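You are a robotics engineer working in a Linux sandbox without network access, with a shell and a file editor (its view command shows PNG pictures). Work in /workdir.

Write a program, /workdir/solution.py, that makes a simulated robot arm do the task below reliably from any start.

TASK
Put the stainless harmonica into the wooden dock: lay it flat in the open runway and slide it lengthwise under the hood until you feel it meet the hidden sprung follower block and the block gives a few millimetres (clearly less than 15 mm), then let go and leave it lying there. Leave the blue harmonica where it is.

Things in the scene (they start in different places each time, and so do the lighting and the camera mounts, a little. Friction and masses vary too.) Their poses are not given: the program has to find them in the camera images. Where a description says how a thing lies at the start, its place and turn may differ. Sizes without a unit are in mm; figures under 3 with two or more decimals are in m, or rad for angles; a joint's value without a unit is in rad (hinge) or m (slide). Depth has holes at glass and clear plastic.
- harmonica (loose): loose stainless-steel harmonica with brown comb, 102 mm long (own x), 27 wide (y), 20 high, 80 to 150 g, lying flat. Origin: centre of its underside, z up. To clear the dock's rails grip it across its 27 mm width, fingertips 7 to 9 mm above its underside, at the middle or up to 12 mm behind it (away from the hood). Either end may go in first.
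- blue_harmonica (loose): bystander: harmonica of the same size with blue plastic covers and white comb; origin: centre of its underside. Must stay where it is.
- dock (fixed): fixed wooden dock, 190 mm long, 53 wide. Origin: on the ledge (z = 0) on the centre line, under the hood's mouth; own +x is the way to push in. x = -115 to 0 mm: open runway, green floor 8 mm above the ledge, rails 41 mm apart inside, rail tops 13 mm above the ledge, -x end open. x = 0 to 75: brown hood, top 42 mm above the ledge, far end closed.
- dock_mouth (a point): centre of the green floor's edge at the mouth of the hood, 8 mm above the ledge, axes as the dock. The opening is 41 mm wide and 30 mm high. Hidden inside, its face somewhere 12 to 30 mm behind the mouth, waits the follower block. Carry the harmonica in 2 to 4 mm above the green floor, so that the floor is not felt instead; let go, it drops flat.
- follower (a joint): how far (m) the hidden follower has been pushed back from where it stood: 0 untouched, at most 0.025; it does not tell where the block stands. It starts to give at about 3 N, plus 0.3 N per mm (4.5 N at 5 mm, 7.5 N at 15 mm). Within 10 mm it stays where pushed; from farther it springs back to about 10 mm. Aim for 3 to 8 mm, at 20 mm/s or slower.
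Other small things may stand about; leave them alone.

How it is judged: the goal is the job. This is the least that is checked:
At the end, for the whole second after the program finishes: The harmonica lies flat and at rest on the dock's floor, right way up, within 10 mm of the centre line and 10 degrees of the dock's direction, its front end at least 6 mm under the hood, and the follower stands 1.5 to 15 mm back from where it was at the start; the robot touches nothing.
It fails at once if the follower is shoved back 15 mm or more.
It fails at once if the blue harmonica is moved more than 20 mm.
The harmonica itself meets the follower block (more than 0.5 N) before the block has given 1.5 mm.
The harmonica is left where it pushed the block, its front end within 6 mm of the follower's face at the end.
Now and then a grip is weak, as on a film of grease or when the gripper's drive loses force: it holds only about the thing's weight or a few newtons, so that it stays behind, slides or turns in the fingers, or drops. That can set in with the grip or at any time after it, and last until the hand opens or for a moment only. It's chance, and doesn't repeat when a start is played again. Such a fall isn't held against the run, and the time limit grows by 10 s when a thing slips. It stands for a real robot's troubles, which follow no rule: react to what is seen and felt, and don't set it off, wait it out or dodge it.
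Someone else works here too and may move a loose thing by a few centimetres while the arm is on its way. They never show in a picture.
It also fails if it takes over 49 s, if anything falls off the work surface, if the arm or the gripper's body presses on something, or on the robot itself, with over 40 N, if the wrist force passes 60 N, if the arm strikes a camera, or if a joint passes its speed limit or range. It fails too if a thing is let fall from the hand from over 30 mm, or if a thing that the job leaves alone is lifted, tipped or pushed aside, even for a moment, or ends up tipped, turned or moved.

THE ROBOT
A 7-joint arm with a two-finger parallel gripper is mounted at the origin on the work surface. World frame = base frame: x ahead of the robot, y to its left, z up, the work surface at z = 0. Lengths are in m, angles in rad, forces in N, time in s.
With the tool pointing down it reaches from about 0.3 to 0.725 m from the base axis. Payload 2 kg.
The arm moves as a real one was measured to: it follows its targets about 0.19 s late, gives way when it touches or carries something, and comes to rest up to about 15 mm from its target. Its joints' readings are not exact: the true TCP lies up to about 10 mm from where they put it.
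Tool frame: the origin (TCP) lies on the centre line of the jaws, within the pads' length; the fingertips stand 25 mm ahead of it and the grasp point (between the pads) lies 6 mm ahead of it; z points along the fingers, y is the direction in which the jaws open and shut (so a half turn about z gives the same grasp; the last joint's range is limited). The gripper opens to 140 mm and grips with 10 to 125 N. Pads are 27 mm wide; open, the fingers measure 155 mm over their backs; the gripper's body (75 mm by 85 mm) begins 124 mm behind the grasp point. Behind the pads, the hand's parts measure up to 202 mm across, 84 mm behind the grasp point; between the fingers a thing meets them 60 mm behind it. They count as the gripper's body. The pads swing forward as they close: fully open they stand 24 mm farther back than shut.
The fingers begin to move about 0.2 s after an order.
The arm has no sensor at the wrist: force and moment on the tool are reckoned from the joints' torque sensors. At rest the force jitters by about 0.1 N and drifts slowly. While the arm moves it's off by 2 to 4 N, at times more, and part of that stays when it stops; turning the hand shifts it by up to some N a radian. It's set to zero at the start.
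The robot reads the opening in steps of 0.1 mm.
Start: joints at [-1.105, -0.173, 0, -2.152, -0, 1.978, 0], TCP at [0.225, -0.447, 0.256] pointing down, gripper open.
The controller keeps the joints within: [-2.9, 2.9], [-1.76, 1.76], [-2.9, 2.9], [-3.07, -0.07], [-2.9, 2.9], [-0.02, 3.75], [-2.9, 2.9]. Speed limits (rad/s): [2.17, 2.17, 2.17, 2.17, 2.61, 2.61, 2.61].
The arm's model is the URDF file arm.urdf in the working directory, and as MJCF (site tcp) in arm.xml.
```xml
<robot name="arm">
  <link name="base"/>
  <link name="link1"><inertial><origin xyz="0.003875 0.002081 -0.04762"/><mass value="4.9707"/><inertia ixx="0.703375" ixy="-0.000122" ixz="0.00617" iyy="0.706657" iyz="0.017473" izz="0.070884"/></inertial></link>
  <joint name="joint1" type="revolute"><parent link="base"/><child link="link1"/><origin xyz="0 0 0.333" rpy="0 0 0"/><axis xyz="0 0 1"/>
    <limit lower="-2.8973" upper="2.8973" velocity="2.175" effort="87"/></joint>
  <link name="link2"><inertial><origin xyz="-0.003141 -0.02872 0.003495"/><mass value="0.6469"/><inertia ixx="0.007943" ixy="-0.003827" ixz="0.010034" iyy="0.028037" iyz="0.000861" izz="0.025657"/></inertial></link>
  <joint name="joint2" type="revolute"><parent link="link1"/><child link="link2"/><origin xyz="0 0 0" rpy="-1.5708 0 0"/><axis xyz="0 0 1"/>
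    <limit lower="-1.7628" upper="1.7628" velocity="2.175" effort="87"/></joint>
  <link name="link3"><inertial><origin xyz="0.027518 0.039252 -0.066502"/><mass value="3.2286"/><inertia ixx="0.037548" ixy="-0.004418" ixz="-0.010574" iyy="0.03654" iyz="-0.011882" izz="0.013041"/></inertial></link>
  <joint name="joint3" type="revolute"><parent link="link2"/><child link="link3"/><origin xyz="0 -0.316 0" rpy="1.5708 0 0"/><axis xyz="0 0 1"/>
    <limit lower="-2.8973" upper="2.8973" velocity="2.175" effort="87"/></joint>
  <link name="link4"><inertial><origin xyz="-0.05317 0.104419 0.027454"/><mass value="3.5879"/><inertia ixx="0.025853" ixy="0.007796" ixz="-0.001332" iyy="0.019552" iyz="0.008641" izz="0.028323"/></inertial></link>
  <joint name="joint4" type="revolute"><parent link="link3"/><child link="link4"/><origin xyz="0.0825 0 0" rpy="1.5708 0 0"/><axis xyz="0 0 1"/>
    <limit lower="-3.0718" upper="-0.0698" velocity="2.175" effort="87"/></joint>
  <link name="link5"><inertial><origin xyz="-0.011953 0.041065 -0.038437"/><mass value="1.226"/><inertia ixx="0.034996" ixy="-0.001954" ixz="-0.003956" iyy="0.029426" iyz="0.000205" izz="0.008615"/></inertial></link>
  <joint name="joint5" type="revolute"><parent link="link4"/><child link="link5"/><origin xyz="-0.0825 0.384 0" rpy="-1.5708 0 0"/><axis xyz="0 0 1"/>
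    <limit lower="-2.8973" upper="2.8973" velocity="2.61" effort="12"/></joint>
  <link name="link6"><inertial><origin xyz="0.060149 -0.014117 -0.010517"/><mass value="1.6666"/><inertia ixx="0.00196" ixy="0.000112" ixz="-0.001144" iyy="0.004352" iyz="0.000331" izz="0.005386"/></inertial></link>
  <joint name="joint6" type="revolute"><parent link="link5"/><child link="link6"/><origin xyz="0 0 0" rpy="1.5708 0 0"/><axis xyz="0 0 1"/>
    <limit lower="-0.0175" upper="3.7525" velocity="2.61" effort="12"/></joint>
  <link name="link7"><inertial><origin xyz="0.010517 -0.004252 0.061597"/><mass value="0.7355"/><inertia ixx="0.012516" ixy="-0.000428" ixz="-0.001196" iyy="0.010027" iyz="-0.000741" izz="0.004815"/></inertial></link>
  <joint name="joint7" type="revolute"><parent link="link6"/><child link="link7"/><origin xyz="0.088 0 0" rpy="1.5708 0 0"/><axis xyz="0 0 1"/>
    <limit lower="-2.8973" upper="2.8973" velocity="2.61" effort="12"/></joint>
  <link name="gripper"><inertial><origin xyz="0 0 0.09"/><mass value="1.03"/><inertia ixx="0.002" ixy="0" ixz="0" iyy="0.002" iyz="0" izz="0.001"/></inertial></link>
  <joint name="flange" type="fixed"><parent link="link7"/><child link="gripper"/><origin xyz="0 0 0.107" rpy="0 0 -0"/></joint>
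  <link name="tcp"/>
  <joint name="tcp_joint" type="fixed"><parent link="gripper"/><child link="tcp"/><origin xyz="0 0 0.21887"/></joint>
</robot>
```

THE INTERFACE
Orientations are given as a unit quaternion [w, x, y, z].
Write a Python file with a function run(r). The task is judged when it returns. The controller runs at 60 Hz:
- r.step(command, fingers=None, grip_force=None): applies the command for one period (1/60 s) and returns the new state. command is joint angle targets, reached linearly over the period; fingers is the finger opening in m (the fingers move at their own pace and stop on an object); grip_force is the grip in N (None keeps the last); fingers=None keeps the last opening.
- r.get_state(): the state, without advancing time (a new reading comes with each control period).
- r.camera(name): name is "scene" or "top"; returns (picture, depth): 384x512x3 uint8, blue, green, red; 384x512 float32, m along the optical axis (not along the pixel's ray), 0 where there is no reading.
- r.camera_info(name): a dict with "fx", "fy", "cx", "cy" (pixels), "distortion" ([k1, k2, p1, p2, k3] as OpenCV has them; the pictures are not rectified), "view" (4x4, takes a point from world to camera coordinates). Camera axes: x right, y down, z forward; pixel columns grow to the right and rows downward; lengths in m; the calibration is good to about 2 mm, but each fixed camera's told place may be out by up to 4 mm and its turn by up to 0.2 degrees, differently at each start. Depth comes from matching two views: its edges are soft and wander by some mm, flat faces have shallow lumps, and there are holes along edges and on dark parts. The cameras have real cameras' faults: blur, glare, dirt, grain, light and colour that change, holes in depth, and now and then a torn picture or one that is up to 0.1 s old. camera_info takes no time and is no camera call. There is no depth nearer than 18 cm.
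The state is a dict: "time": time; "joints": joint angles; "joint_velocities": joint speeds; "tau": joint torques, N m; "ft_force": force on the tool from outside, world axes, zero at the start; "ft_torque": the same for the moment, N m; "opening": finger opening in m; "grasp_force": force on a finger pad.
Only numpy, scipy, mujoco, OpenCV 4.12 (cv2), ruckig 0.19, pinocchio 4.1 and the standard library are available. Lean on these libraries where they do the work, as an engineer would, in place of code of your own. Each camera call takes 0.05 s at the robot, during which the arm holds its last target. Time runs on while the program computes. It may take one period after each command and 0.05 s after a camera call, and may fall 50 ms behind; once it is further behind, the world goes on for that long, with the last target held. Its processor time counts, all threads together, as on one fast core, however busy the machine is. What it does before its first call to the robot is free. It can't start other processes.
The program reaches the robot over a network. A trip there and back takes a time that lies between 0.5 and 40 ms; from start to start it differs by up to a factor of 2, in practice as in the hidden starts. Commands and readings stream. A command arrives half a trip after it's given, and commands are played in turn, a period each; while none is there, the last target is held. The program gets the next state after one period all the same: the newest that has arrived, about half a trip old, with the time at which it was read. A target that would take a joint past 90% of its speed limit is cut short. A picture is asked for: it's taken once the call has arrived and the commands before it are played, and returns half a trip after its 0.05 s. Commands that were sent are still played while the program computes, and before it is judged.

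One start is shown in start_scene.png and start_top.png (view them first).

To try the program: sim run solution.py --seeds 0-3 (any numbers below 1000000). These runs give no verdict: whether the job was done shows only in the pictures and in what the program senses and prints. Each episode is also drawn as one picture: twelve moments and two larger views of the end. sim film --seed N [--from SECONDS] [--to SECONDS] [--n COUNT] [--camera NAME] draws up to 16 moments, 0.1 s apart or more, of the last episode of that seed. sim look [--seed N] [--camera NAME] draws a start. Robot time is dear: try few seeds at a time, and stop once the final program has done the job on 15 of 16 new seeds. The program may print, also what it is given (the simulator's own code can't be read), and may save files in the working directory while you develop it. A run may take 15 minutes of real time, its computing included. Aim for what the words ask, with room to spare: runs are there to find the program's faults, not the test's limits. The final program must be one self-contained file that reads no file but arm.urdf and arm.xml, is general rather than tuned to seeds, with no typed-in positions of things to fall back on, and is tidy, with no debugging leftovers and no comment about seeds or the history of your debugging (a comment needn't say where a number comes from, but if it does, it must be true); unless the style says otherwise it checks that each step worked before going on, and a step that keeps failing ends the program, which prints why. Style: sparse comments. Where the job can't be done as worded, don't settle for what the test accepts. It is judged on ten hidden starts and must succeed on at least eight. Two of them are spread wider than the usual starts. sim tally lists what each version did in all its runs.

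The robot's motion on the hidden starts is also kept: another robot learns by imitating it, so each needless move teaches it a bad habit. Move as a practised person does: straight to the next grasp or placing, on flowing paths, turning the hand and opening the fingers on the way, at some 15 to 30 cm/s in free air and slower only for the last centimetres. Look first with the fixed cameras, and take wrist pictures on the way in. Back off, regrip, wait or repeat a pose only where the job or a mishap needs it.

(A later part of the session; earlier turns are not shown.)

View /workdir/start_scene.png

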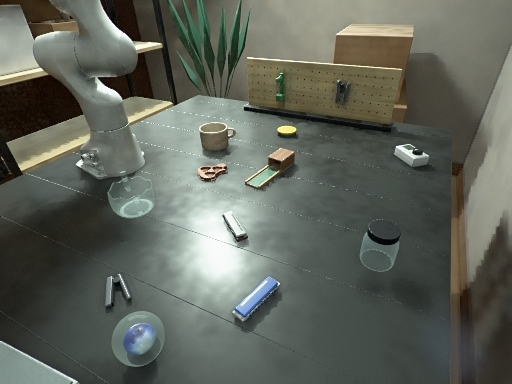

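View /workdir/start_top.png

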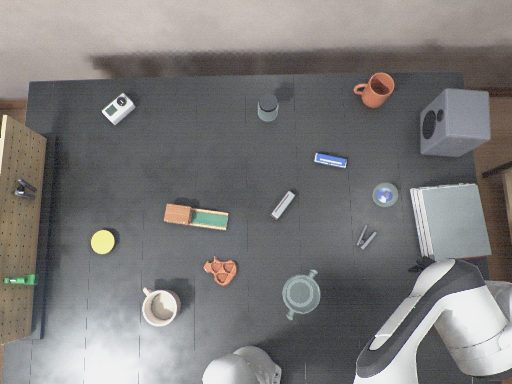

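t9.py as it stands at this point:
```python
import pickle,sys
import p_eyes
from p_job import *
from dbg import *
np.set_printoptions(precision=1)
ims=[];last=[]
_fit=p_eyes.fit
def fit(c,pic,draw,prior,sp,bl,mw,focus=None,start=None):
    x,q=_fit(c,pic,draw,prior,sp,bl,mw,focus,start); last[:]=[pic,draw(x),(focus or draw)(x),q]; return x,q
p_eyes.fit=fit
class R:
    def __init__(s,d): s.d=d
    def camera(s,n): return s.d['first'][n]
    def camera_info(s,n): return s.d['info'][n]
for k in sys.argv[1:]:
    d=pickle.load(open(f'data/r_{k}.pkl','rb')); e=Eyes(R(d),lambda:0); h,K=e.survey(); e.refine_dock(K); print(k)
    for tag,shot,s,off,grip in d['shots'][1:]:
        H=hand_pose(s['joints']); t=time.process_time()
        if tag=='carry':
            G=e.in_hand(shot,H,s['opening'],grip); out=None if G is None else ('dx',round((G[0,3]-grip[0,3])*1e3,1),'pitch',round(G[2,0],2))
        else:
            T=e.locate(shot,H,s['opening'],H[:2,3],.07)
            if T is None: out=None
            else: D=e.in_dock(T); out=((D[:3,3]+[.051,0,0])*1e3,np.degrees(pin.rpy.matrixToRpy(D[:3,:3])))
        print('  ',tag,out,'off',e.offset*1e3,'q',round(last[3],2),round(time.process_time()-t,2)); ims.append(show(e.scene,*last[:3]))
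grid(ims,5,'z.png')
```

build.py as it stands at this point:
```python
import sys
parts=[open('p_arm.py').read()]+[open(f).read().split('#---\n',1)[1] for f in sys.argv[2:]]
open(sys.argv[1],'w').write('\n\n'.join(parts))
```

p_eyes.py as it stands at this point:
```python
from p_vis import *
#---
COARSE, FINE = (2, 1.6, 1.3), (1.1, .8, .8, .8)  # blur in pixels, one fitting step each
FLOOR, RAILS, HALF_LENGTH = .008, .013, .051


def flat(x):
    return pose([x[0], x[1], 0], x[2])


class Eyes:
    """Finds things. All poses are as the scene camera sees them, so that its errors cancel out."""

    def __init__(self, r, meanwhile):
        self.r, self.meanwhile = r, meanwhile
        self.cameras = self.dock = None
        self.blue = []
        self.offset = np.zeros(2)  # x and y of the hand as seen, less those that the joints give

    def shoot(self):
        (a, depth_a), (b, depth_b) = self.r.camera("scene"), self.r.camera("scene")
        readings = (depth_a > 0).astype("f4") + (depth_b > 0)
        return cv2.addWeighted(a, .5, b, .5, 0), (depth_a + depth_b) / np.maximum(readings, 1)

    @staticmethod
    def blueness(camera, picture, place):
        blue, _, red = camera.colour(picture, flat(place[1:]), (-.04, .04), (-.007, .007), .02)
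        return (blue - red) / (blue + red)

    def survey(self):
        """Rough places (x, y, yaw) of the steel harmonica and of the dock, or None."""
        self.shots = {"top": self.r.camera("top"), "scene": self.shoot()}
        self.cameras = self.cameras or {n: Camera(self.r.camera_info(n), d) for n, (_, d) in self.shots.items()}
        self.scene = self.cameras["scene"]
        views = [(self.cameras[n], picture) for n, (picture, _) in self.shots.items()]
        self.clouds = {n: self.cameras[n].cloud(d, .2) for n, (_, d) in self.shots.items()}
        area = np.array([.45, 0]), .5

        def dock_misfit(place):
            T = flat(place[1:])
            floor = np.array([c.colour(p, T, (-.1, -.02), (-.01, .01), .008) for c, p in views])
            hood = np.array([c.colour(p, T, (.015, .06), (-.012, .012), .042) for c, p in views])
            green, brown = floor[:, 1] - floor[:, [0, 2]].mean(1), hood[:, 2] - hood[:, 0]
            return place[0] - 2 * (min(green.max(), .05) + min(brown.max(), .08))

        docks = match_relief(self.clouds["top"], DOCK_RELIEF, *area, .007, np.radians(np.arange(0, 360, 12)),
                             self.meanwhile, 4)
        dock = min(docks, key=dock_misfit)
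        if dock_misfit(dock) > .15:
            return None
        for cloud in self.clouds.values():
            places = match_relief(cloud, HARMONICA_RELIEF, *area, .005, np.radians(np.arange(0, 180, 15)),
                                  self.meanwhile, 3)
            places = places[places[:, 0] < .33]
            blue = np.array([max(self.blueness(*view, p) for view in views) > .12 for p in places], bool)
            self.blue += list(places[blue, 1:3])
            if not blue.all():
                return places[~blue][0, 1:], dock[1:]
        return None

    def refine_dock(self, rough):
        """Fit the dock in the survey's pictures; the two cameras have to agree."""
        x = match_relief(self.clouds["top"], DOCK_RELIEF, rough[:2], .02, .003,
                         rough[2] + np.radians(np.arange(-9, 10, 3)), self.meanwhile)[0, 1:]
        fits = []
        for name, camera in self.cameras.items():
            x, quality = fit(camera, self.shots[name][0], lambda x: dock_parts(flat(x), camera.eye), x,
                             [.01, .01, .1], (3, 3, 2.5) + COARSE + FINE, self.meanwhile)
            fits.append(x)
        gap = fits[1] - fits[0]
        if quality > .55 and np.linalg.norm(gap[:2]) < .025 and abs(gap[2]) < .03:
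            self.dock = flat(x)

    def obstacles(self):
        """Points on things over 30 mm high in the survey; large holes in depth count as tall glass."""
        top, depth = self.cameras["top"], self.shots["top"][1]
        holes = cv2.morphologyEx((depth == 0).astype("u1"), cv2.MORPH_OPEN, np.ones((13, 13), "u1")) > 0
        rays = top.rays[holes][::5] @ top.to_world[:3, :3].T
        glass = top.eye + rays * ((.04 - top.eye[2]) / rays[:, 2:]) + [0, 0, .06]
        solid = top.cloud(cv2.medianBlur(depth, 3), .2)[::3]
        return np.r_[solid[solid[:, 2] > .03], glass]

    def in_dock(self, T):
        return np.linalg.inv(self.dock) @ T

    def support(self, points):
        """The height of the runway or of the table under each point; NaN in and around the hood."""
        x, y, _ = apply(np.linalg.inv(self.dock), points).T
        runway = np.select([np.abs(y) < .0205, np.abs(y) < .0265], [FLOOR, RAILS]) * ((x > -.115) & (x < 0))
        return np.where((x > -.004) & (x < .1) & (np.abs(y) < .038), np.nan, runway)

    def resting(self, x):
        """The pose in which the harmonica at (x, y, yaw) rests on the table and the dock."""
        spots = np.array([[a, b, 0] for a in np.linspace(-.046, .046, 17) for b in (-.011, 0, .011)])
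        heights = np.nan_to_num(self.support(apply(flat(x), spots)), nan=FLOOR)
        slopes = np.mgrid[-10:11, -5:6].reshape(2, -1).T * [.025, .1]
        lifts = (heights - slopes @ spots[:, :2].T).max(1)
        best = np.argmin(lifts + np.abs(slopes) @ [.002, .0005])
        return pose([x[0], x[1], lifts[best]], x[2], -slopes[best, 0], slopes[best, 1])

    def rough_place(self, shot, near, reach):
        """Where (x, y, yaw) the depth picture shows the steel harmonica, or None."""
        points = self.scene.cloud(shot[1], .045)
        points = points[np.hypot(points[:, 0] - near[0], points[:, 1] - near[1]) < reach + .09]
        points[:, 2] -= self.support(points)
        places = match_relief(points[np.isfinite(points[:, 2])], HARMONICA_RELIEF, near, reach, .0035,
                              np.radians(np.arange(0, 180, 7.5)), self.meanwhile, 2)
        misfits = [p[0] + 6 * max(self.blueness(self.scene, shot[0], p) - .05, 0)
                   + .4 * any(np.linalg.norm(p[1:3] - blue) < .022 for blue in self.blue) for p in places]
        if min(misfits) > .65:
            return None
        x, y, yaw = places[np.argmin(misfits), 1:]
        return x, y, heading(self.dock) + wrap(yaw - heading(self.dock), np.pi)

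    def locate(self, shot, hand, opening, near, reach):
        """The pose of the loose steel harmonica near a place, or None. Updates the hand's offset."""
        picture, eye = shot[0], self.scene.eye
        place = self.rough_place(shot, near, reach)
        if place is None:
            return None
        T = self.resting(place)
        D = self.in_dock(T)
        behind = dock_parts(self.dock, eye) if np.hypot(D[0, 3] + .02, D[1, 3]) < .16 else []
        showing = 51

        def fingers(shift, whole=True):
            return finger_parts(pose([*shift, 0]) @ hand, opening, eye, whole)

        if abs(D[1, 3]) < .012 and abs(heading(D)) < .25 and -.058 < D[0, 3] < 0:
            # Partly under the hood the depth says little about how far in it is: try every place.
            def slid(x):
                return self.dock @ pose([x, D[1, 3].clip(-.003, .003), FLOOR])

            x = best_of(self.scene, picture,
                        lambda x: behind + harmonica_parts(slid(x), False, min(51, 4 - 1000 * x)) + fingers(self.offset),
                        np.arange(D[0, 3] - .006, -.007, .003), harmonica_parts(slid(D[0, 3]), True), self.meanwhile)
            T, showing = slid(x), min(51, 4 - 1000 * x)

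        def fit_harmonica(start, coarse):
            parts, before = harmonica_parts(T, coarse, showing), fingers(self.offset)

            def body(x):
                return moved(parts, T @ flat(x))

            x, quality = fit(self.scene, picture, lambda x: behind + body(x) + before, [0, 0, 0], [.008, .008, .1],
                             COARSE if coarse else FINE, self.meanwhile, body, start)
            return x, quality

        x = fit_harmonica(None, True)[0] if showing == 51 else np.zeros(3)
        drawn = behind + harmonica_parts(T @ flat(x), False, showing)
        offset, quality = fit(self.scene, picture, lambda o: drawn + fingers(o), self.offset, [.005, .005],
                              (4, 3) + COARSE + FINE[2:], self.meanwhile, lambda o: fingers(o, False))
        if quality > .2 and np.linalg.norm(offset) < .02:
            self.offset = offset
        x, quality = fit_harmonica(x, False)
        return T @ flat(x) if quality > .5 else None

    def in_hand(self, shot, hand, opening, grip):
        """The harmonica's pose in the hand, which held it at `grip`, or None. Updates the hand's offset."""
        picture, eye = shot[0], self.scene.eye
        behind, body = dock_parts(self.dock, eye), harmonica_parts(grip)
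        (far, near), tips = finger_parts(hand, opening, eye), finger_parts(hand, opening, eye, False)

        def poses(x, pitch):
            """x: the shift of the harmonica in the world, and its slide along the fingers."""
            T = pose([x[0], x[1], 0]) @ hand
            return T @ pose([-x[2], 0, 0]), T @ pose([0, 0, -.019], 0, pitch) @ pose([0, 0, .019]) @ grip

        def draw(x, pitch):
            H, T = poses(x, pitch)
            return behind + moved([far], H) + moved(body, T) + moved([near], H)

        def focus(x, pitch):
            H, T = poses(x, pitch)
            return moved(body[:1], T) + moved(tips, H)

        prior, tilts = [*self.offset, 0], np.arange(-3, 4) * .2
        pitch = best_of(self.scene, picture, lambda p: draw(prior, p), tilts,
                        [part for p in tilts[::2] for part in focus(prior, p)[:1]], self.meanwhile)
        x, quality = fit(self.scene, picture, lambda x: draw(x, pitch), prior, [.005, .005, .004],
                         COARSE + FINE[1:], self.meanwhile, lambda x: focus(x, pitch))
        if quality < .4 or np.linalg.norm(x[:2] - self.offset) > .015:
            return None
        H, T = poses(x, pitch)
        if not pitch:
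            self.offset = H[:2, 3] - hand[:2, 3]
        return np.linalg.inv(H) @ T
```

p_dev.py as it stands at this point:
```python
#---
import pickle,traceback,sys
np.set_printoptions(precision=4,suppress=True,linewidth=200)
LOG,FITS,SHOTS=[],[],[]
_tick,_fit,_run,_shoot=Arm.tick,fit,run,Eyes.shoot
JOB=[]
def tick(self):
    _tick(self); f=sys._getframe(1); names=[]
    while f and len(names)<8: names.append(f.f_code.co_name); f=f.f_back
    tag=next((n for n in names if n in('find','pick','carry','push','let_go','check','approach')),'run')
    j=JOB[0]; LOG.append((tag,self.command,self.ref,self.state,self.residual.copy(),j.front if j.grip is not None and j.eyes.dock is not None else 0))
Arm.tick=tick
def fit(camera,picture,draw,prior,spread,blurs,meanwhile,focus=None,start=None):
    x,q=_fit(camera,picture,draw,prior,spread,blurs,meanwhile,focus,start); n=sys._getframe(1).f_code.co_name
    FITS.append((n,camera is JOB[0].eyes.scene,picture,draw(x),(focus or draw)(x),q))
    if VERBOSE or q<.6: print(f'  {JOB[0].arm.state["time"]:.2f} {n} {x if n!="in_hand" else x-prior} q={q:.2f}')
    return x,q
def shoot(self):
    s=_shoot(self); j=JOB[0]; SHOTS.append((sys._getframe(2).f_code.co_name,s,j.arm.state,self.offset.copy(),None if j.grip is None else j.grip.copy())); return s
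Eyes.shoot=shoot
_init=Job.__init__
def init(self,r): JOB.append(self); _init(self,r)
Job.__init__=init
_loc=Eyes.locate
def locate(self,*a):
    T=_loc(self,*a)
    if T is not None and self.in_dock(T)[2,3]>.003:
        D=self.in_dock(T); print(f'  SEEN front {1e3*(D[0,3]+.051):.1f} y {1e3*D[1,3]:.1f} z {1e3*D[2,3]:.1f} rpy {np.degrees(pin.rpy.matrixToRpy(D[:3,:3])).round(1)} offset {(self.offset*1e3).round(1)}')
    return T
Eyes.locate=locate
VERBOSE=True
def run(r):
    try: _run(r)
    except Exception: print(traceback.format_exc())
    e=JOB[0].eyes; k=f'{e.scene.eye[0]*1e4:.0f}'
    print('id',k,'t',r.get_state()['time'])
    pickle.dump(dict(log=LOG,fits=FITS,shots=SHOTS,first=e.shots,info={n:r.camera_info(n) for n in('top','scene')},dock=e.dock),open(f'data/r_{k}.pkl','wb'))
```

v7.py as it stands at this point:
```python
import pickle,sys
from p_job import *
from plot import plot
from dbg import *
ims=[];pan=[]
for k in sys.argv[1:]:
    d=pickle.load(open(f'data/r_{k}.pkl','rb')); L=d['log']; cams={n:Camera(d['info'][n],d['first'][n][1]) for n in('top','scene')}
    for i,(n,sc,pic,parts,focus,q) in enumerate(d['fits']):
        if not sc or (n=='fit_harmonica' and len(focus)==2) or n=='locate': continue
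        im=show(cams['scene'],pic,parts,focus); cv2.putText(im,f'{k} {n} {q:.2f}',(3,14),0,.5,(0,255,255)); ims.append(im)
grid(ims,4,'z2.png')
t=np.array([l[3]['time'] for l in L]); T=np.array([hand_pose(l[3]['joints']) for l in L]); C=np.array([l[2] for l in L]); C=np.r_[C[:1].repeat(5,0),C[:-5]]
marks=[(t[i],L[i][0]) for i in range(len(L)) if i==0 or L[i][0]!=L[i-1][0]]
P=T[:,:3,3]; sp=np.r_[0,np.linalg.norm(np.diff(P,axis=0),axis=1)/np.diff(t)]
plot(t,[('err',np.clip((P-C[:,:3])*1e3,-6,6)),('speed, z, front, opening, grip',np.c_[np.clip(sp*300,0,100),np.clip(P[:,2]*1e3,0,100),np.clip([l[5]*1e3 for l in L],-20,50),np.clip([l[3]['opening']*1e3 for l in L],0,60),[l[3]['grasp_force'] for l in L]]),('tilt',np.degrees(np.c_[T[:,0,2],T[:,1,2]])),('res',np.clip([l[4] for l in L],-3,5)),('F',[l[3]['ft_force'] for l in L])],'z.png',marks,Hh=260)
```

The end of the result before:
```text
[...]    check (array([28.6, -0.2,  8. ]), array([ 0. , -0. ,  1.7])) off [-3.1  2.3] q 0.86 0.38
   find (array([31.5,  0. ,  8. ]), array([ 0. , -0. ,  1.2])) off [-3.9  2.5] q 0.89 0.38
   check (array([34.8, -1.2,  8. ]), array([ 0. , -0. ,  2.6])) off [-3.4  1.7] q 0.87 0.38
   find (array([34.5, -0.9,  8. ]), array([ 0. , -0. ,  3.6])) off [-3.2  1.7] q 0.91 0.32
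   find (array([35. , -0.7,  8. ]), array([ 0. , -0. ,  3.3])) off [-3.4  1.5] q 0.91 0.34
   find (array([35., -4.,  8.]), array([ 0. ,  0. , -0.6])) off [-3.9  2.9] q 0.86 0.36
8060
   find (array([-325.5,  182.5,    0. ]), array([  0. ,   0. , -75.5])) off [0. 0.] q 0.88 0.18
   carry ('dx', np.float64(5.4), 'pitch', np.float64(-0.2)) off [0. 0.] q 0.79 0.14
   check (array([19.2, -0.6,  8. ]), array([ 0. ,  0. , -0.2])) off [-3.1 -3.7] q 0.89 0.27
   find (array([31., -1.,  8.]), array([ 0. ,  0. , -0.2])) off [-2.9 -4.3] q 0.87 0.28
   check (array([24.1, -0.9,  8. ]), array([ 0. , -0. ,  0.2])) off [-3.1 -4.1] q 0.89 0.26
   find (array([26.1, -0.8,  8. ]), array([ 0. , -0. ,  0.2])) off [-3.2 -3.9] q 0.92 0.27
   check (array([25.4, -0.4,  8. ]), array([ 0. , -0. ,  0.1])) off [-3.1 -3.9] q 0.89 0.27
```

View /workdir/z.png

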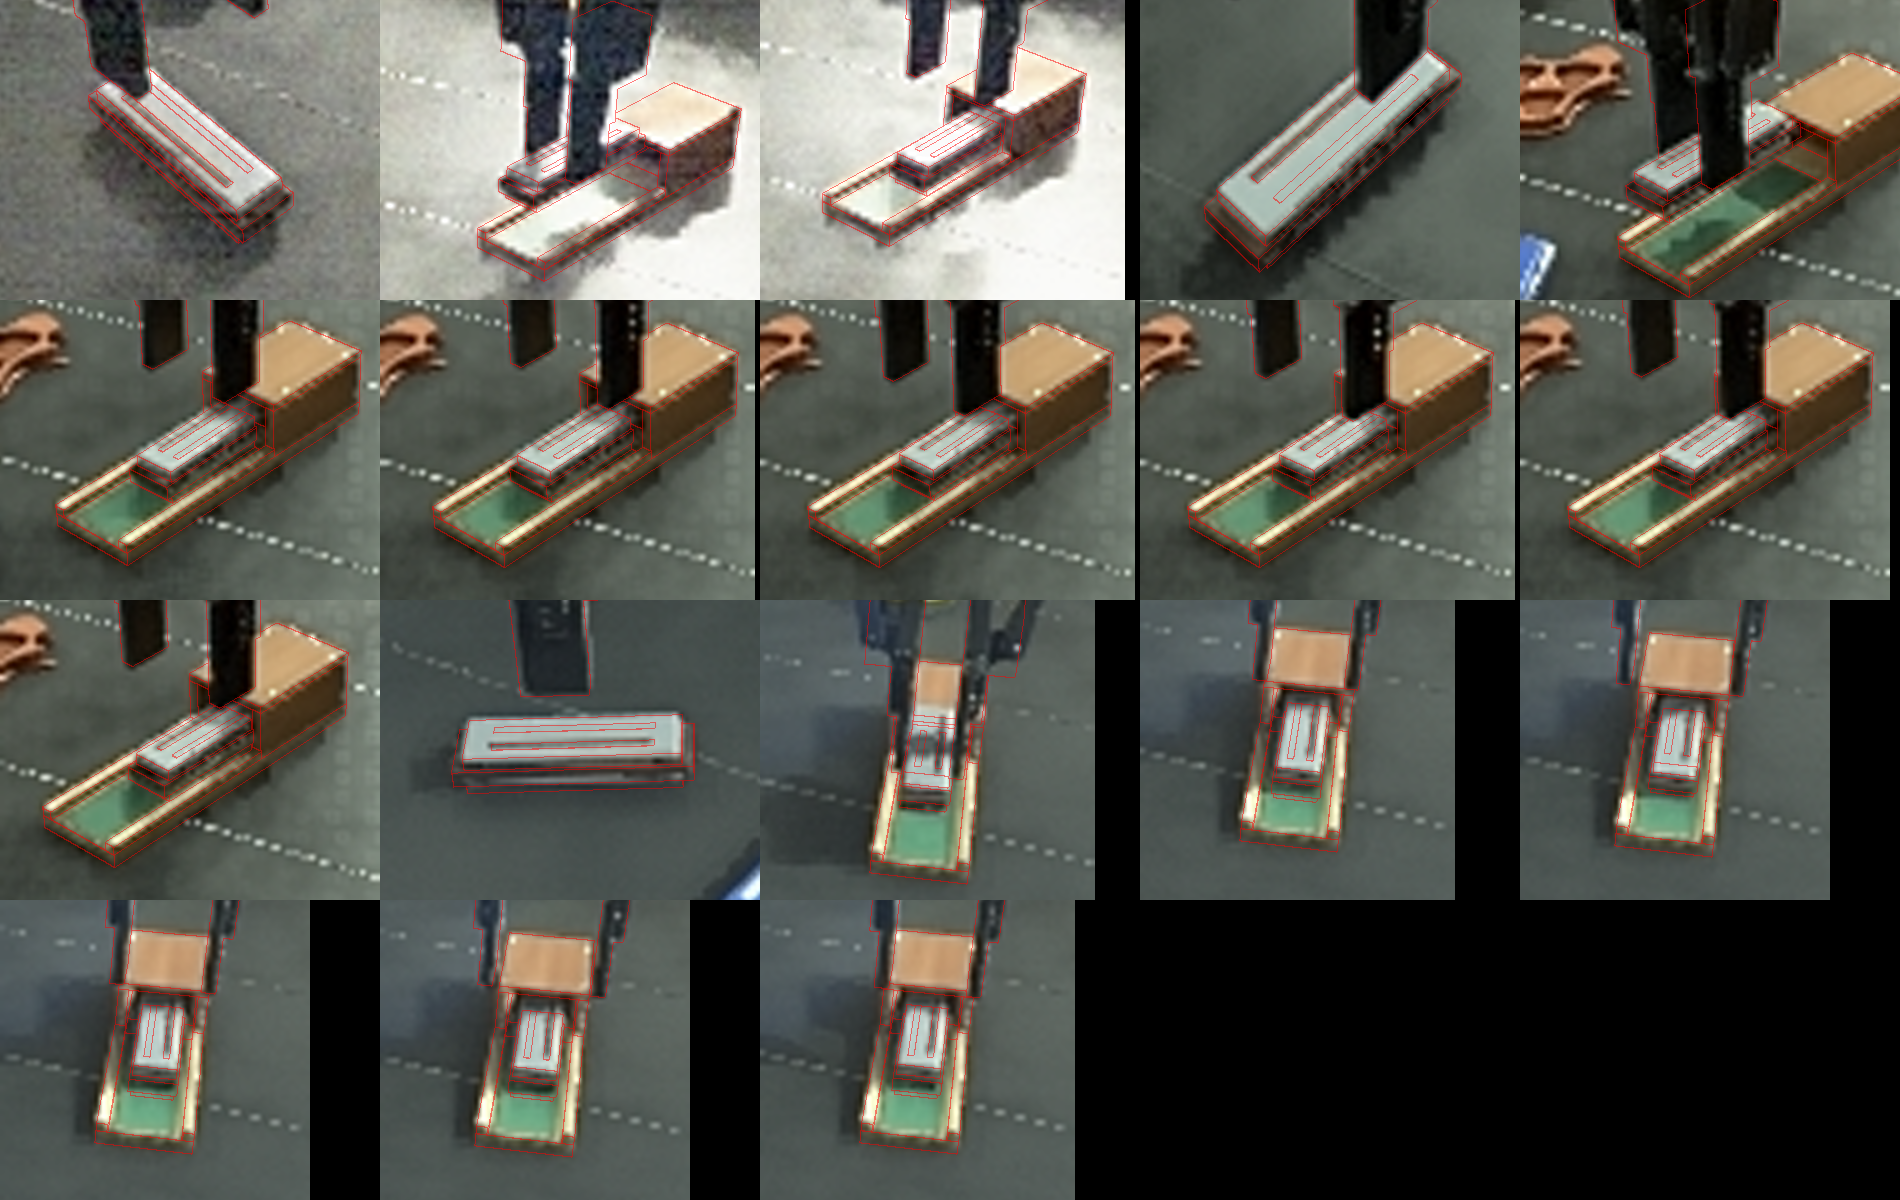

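```bash
cd /workdir; export OMP_NUM_THREADS=1 OPENBLAS_NUM_THREADS=1
python - <<'E'
s=open('p_eyes.py').read()
s=s.replace("harmonica_parts(slid(x), False, min(51, 4 - 1000 * x))","harmonica_parts(slid(x), True, min(51, 4 - 1000 * x))")
s=s.replace("lambda o: fingers(o, False))\n","lambda o: fingers(o, False)[hidden:])\n")
s=s.replace("        drawn = behind + harmonica_parts(T @ flat(x), False, showing)\n","""        drawn = behind + harmonica_parts(T @ flat(x), False, showing)
        sight = eye - hand[:3, 3]
        hidden = int(abs(sight @ hand[:3, 0]) < .4 * abs(sight @ hand[:3, 1]))  # the far pad, behind the near one
""")
a=s.index("        behind, body = dock_parts")
s=s[:a]+'''        behind, rough, body = dock_parts(self.dock, eye), harmonica_parts(grip, True), harmonica_parts(grip)
        (far, near), tips = finger_parts(hand, opening, eye), finger_parts(hand, opening, eye, False)

        def poses(x, pitch):
            """x: the harmonica's shift in the world, and its slide along the fingers."""
            T = pose([x[0], x[1], 0]) @ hand
            return T @ pose([-x[2], 0, 0]), T @ pose([0, 0, -.019], 0, pitch) @ pose([0, 0, .019]) @ grip

        def draw(x, pitch, parts):
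            H, T = poses(x, pitch)
            return behind + moved([far], H) + moved(parts, T) + moved([near], H)

        def focus(x, pitch):
            H, T = poses(x, pitch)
            return moved(body[:1], T) + moved(tips, H)

        def refine(start, pitch, parts, blurs):
            return fit(self.scene, picture, lambda x: draw(x, pitch, parts), prior, [.005, .005, .004], blurs,
                       self.meanwhile, lambda x: focus(x, pitch), start)

        prior = [*self.offset, 0]
        options = [(refine(prior, 0, rough, COARSE)[0], 0)] + [(prior, p) for p in (-.6, -.4, -.22, .22, .4, .6)]
        x, pitch = best_of(self.scene, picture, lambda option: draw(*option, rough), options,
                           [focus(*option)[0] for option in options], self.meanwhile)
        x, quality = refine(x, pitch, body, FINE[1:])
        if quality < .4 or np.linalg.norm(x[:2] - self.offset) > .015:
            return None
        H, T = poses(x, pitch)
        if not pitch:
            self.offset = H[:2, 3] - hand[:2, 3]
        return np.linalg.inv(H) @ T
'''
open('p_eyes.py','w').write(s)
E
python t9.py 8017 8235 8060; sed -i 's/VERBOSE=True/VERBOSE=False/' p_dev.py
python - <<'E'
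s=open('/workdir/p_dev.py').read()
s=s.replace("VERBOSE=False","""_ih=Eyes.in_hand
def in_hand(self,shot,hand,op,grip):
    o=self.offset.copy(); G=_ih(self,shot,hand,op,grip)
    print('  IN_HAND',None if G is None else f'dx {1e3*(G[0,3]-grip[0,3]):.1f} pitch {G[2,0]:.2f} z {1e3*grip[2,3]:.1f}',(o*1e3).round(1),(self.offset*1e3).round(1),f'q {FITS[-1][-1]:.2f}'); return G
Eyes.in_hand=in_hand
VERBOSE=False""").replace('n!="in_hand"','n!="refine"').replace("q<.6","q<.5")
open('/workdir/p_dev.py','w').write(s)
E
sed -i "s/or n=='locate'/or n=='locate' or (n=='refine' and len(parts)==5)/" v7.py
python build.py dev.py p_vis.py p_eyes.py p_job.py p_dev.py; sim run dev.py --seeds 1-4
```

```text
8017
   find (array([-394.9, -140.8,    0. ]), array([ 0. , -0. , 88.3])) off [-2.3  1.9] q 0.89 0.14
   carry ('dx', np.float64(-2.2), 'pitch', np.float64(-0.0)) off [-3.5  2.4] q 0.74 0.09
   check (array([30.6, -1.6,  8. ]), array([ 0. , -0. ,  1.1])) off [-4.  -0.1] q 0.91 0.18
8235
   find (array([-251.6, -272.6,    0. ]), array([ 0. ,  0. , -2.6])) off [-1.7  7.3] q 0.88 0.27
   carry ('dx', np.float64(-2.1), 'pitch', np.float64(-0.0)) off [-2.8  4.5] q 0.78 0.18
   check (array([27.9,  0.3,  8. ]), array([ 0. , -0. ,  2.1])) off [-3.2  2.5] q 0.84 0.3
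   find (array([28.5, -0.4,  8. ]), array([ 0. , -0. ,  1.5])) off [-3.8  2.3] q 0.88 0.26
   check (array([34.2, -2.1,  8. ]), array([ 0. , -0. ,  1.6])) off [-3.3  1.6] q 0.85 0.29
   find (array([33., -1.,  8.]), array([ 0. , -0. ,  3.7])) off [-3.4  1.8] q 0.89 0.19
   find (array([34. , -0.4,  8. ]), array([ 0. , -0. ,  4.5])) off [-3.5  1.5] q 0.89 0.2
   find (array([35.3, -4. ,  8. ]), array([ 0. ,  0. , -0.5])) off [-3.6  2.5] q 0.86 0.19
8060
   find (array([-325.5,  182.5,    0. ]), array([  0. ,   0. , -75.5])) off [-0.7  0.6] q 0.88 0.1
   carry ('dx', np.float64(1.5), 'pitch', np.float64(-0.0)) off [-2.  -2.8] q 0.76 0.08
   check (array([18.6, -0.6,  8. ]), array([ 0. ,  0. , -0.3])) off [-3.2 -3.8] q 0.88 0.16
   find (array([19.2, -1. ,  8. ]), array([ 0. ,  0. , -0.7])) off [-2.9 -4.2] q 0.86 0.22
   check (array([23.8, -0.9,  8. ]), array([ 0. , -0. ,  0.3])) off [-2.5 -6. ] q 0.87 0.26
   find (array([24. , -0.8,  8. ]), array([ 0. , -0. ,  0.3])) off [-2.9 -4.8] q 0.87 0.26
   check (array([24.7, -0.4,  8. ]), array([ 0.,  0., -0.])) off [-3.  -4.7] q 0.87 0.25
seed 1: ran (13.16 s, 0.07 s of it while the program computed)
  peaks (forces smoothed over 0.04 s; joint_speed as a share of its limit): {'wrist_N': 5.21, 'joint_speed': 0.69}
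  printed:
      2.59 locate [-0.0006  0.0006] q=0.50
      IN_HAND dx 0.6 pitch -0.00 z -33.9 [-0.6  0.6] [-1.8 -3.6] q 0.78
    pushed the follower 5.6 mm at 4.2 N, front end 24 mm under the hood
      SEEN front 19.8 y 1.0 z 8.0 rpy [ 0.   0.  -0.6] offset [-2.8 -4.9]
    the harmonica is docked
    id 8060 t 11.8417
seed 2: ran (15.58 s, 0.1 s of it while the program computed)
  peaks (forces smoothed over 0.04 s; joint_speed as a share of its limit): {'wrist_N': 4.67, 'joint_speed': 0.56}; upsets: ['harmonica was moved 19 mm at 1.8 s']
  printed:
      IN_HAND dx -1.3 pitch 0.00 z -33.8 [-1.7  7.2] [-2.6  3.8] q 0.80
    pushed the follower 5.7 mm at 4.2 N, front end 31 mm under the hood
      SEEN front 28.6 y 0.8 z 8.0 rpy [ 0.   0.  -1.5] offset [-3.   2.4]
    the harmonica is docked
    id 8235 t 14.25
seed 3: ran (18.68 s, 0.08 s of it while the program computed)
  peaks (forces smoothed over 0.04 s; joint_speed as a share of its limit): {'wrist_N': 5.58, 'joint_speed': 0.55}; upsets: ['harmonica was moved 25 mm at 1.2 s']
  printed:
    5.4 s: the harmonica slipped out of the fingers
      IN_HAND dx -0.3 pitch 0.00 z -34.0 [-2.4  7.8] [-5.1  8.3] q 0.86
    pushed the follower 5.7 mm at 4.2 N, front end 23 mm under the hood
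      SEEN front 42.9 y -0.3 z 8.0 rpy [ 0.   0.  -5.9] offset [-6.4  8.8]
    the harmonica is docked
    id 8228 t 17.3583
seed 4: ran (13.78 s, 0.12 s of it while the program computed)
  peaks (forces smoothed over 0.04 s; joint_speed as a share of its limit): {'wrist_N': 6.42, 'joint_speed': 0.6}
  printed:
      IN_HAND dx -0.3 pitch 0.00 z -33.8 [-4.1  3. ] [-5.5  1.7] q 0.82
    pushed the follower 5.3 mm at 4.7 N, front end 30 mm under the hood
      SEEN front 27.8 y 0.1 z 8.0 rpy [ 0.  -0.   0.8] offset [-6.4 -1.6]
    the harmonica is docked
    id 8191 t 12.4667
seed 1 drawn, picture: /workdir/pics/film_21_1.png
seed 2 drawn, picture: /workdir/pics/film_21_2.png
seed 3 drawn, picture: /workdir/pics/film_21_3.png
seed 4 drawn, picture: /workdir/pics/film_21_4.png
4 run
```

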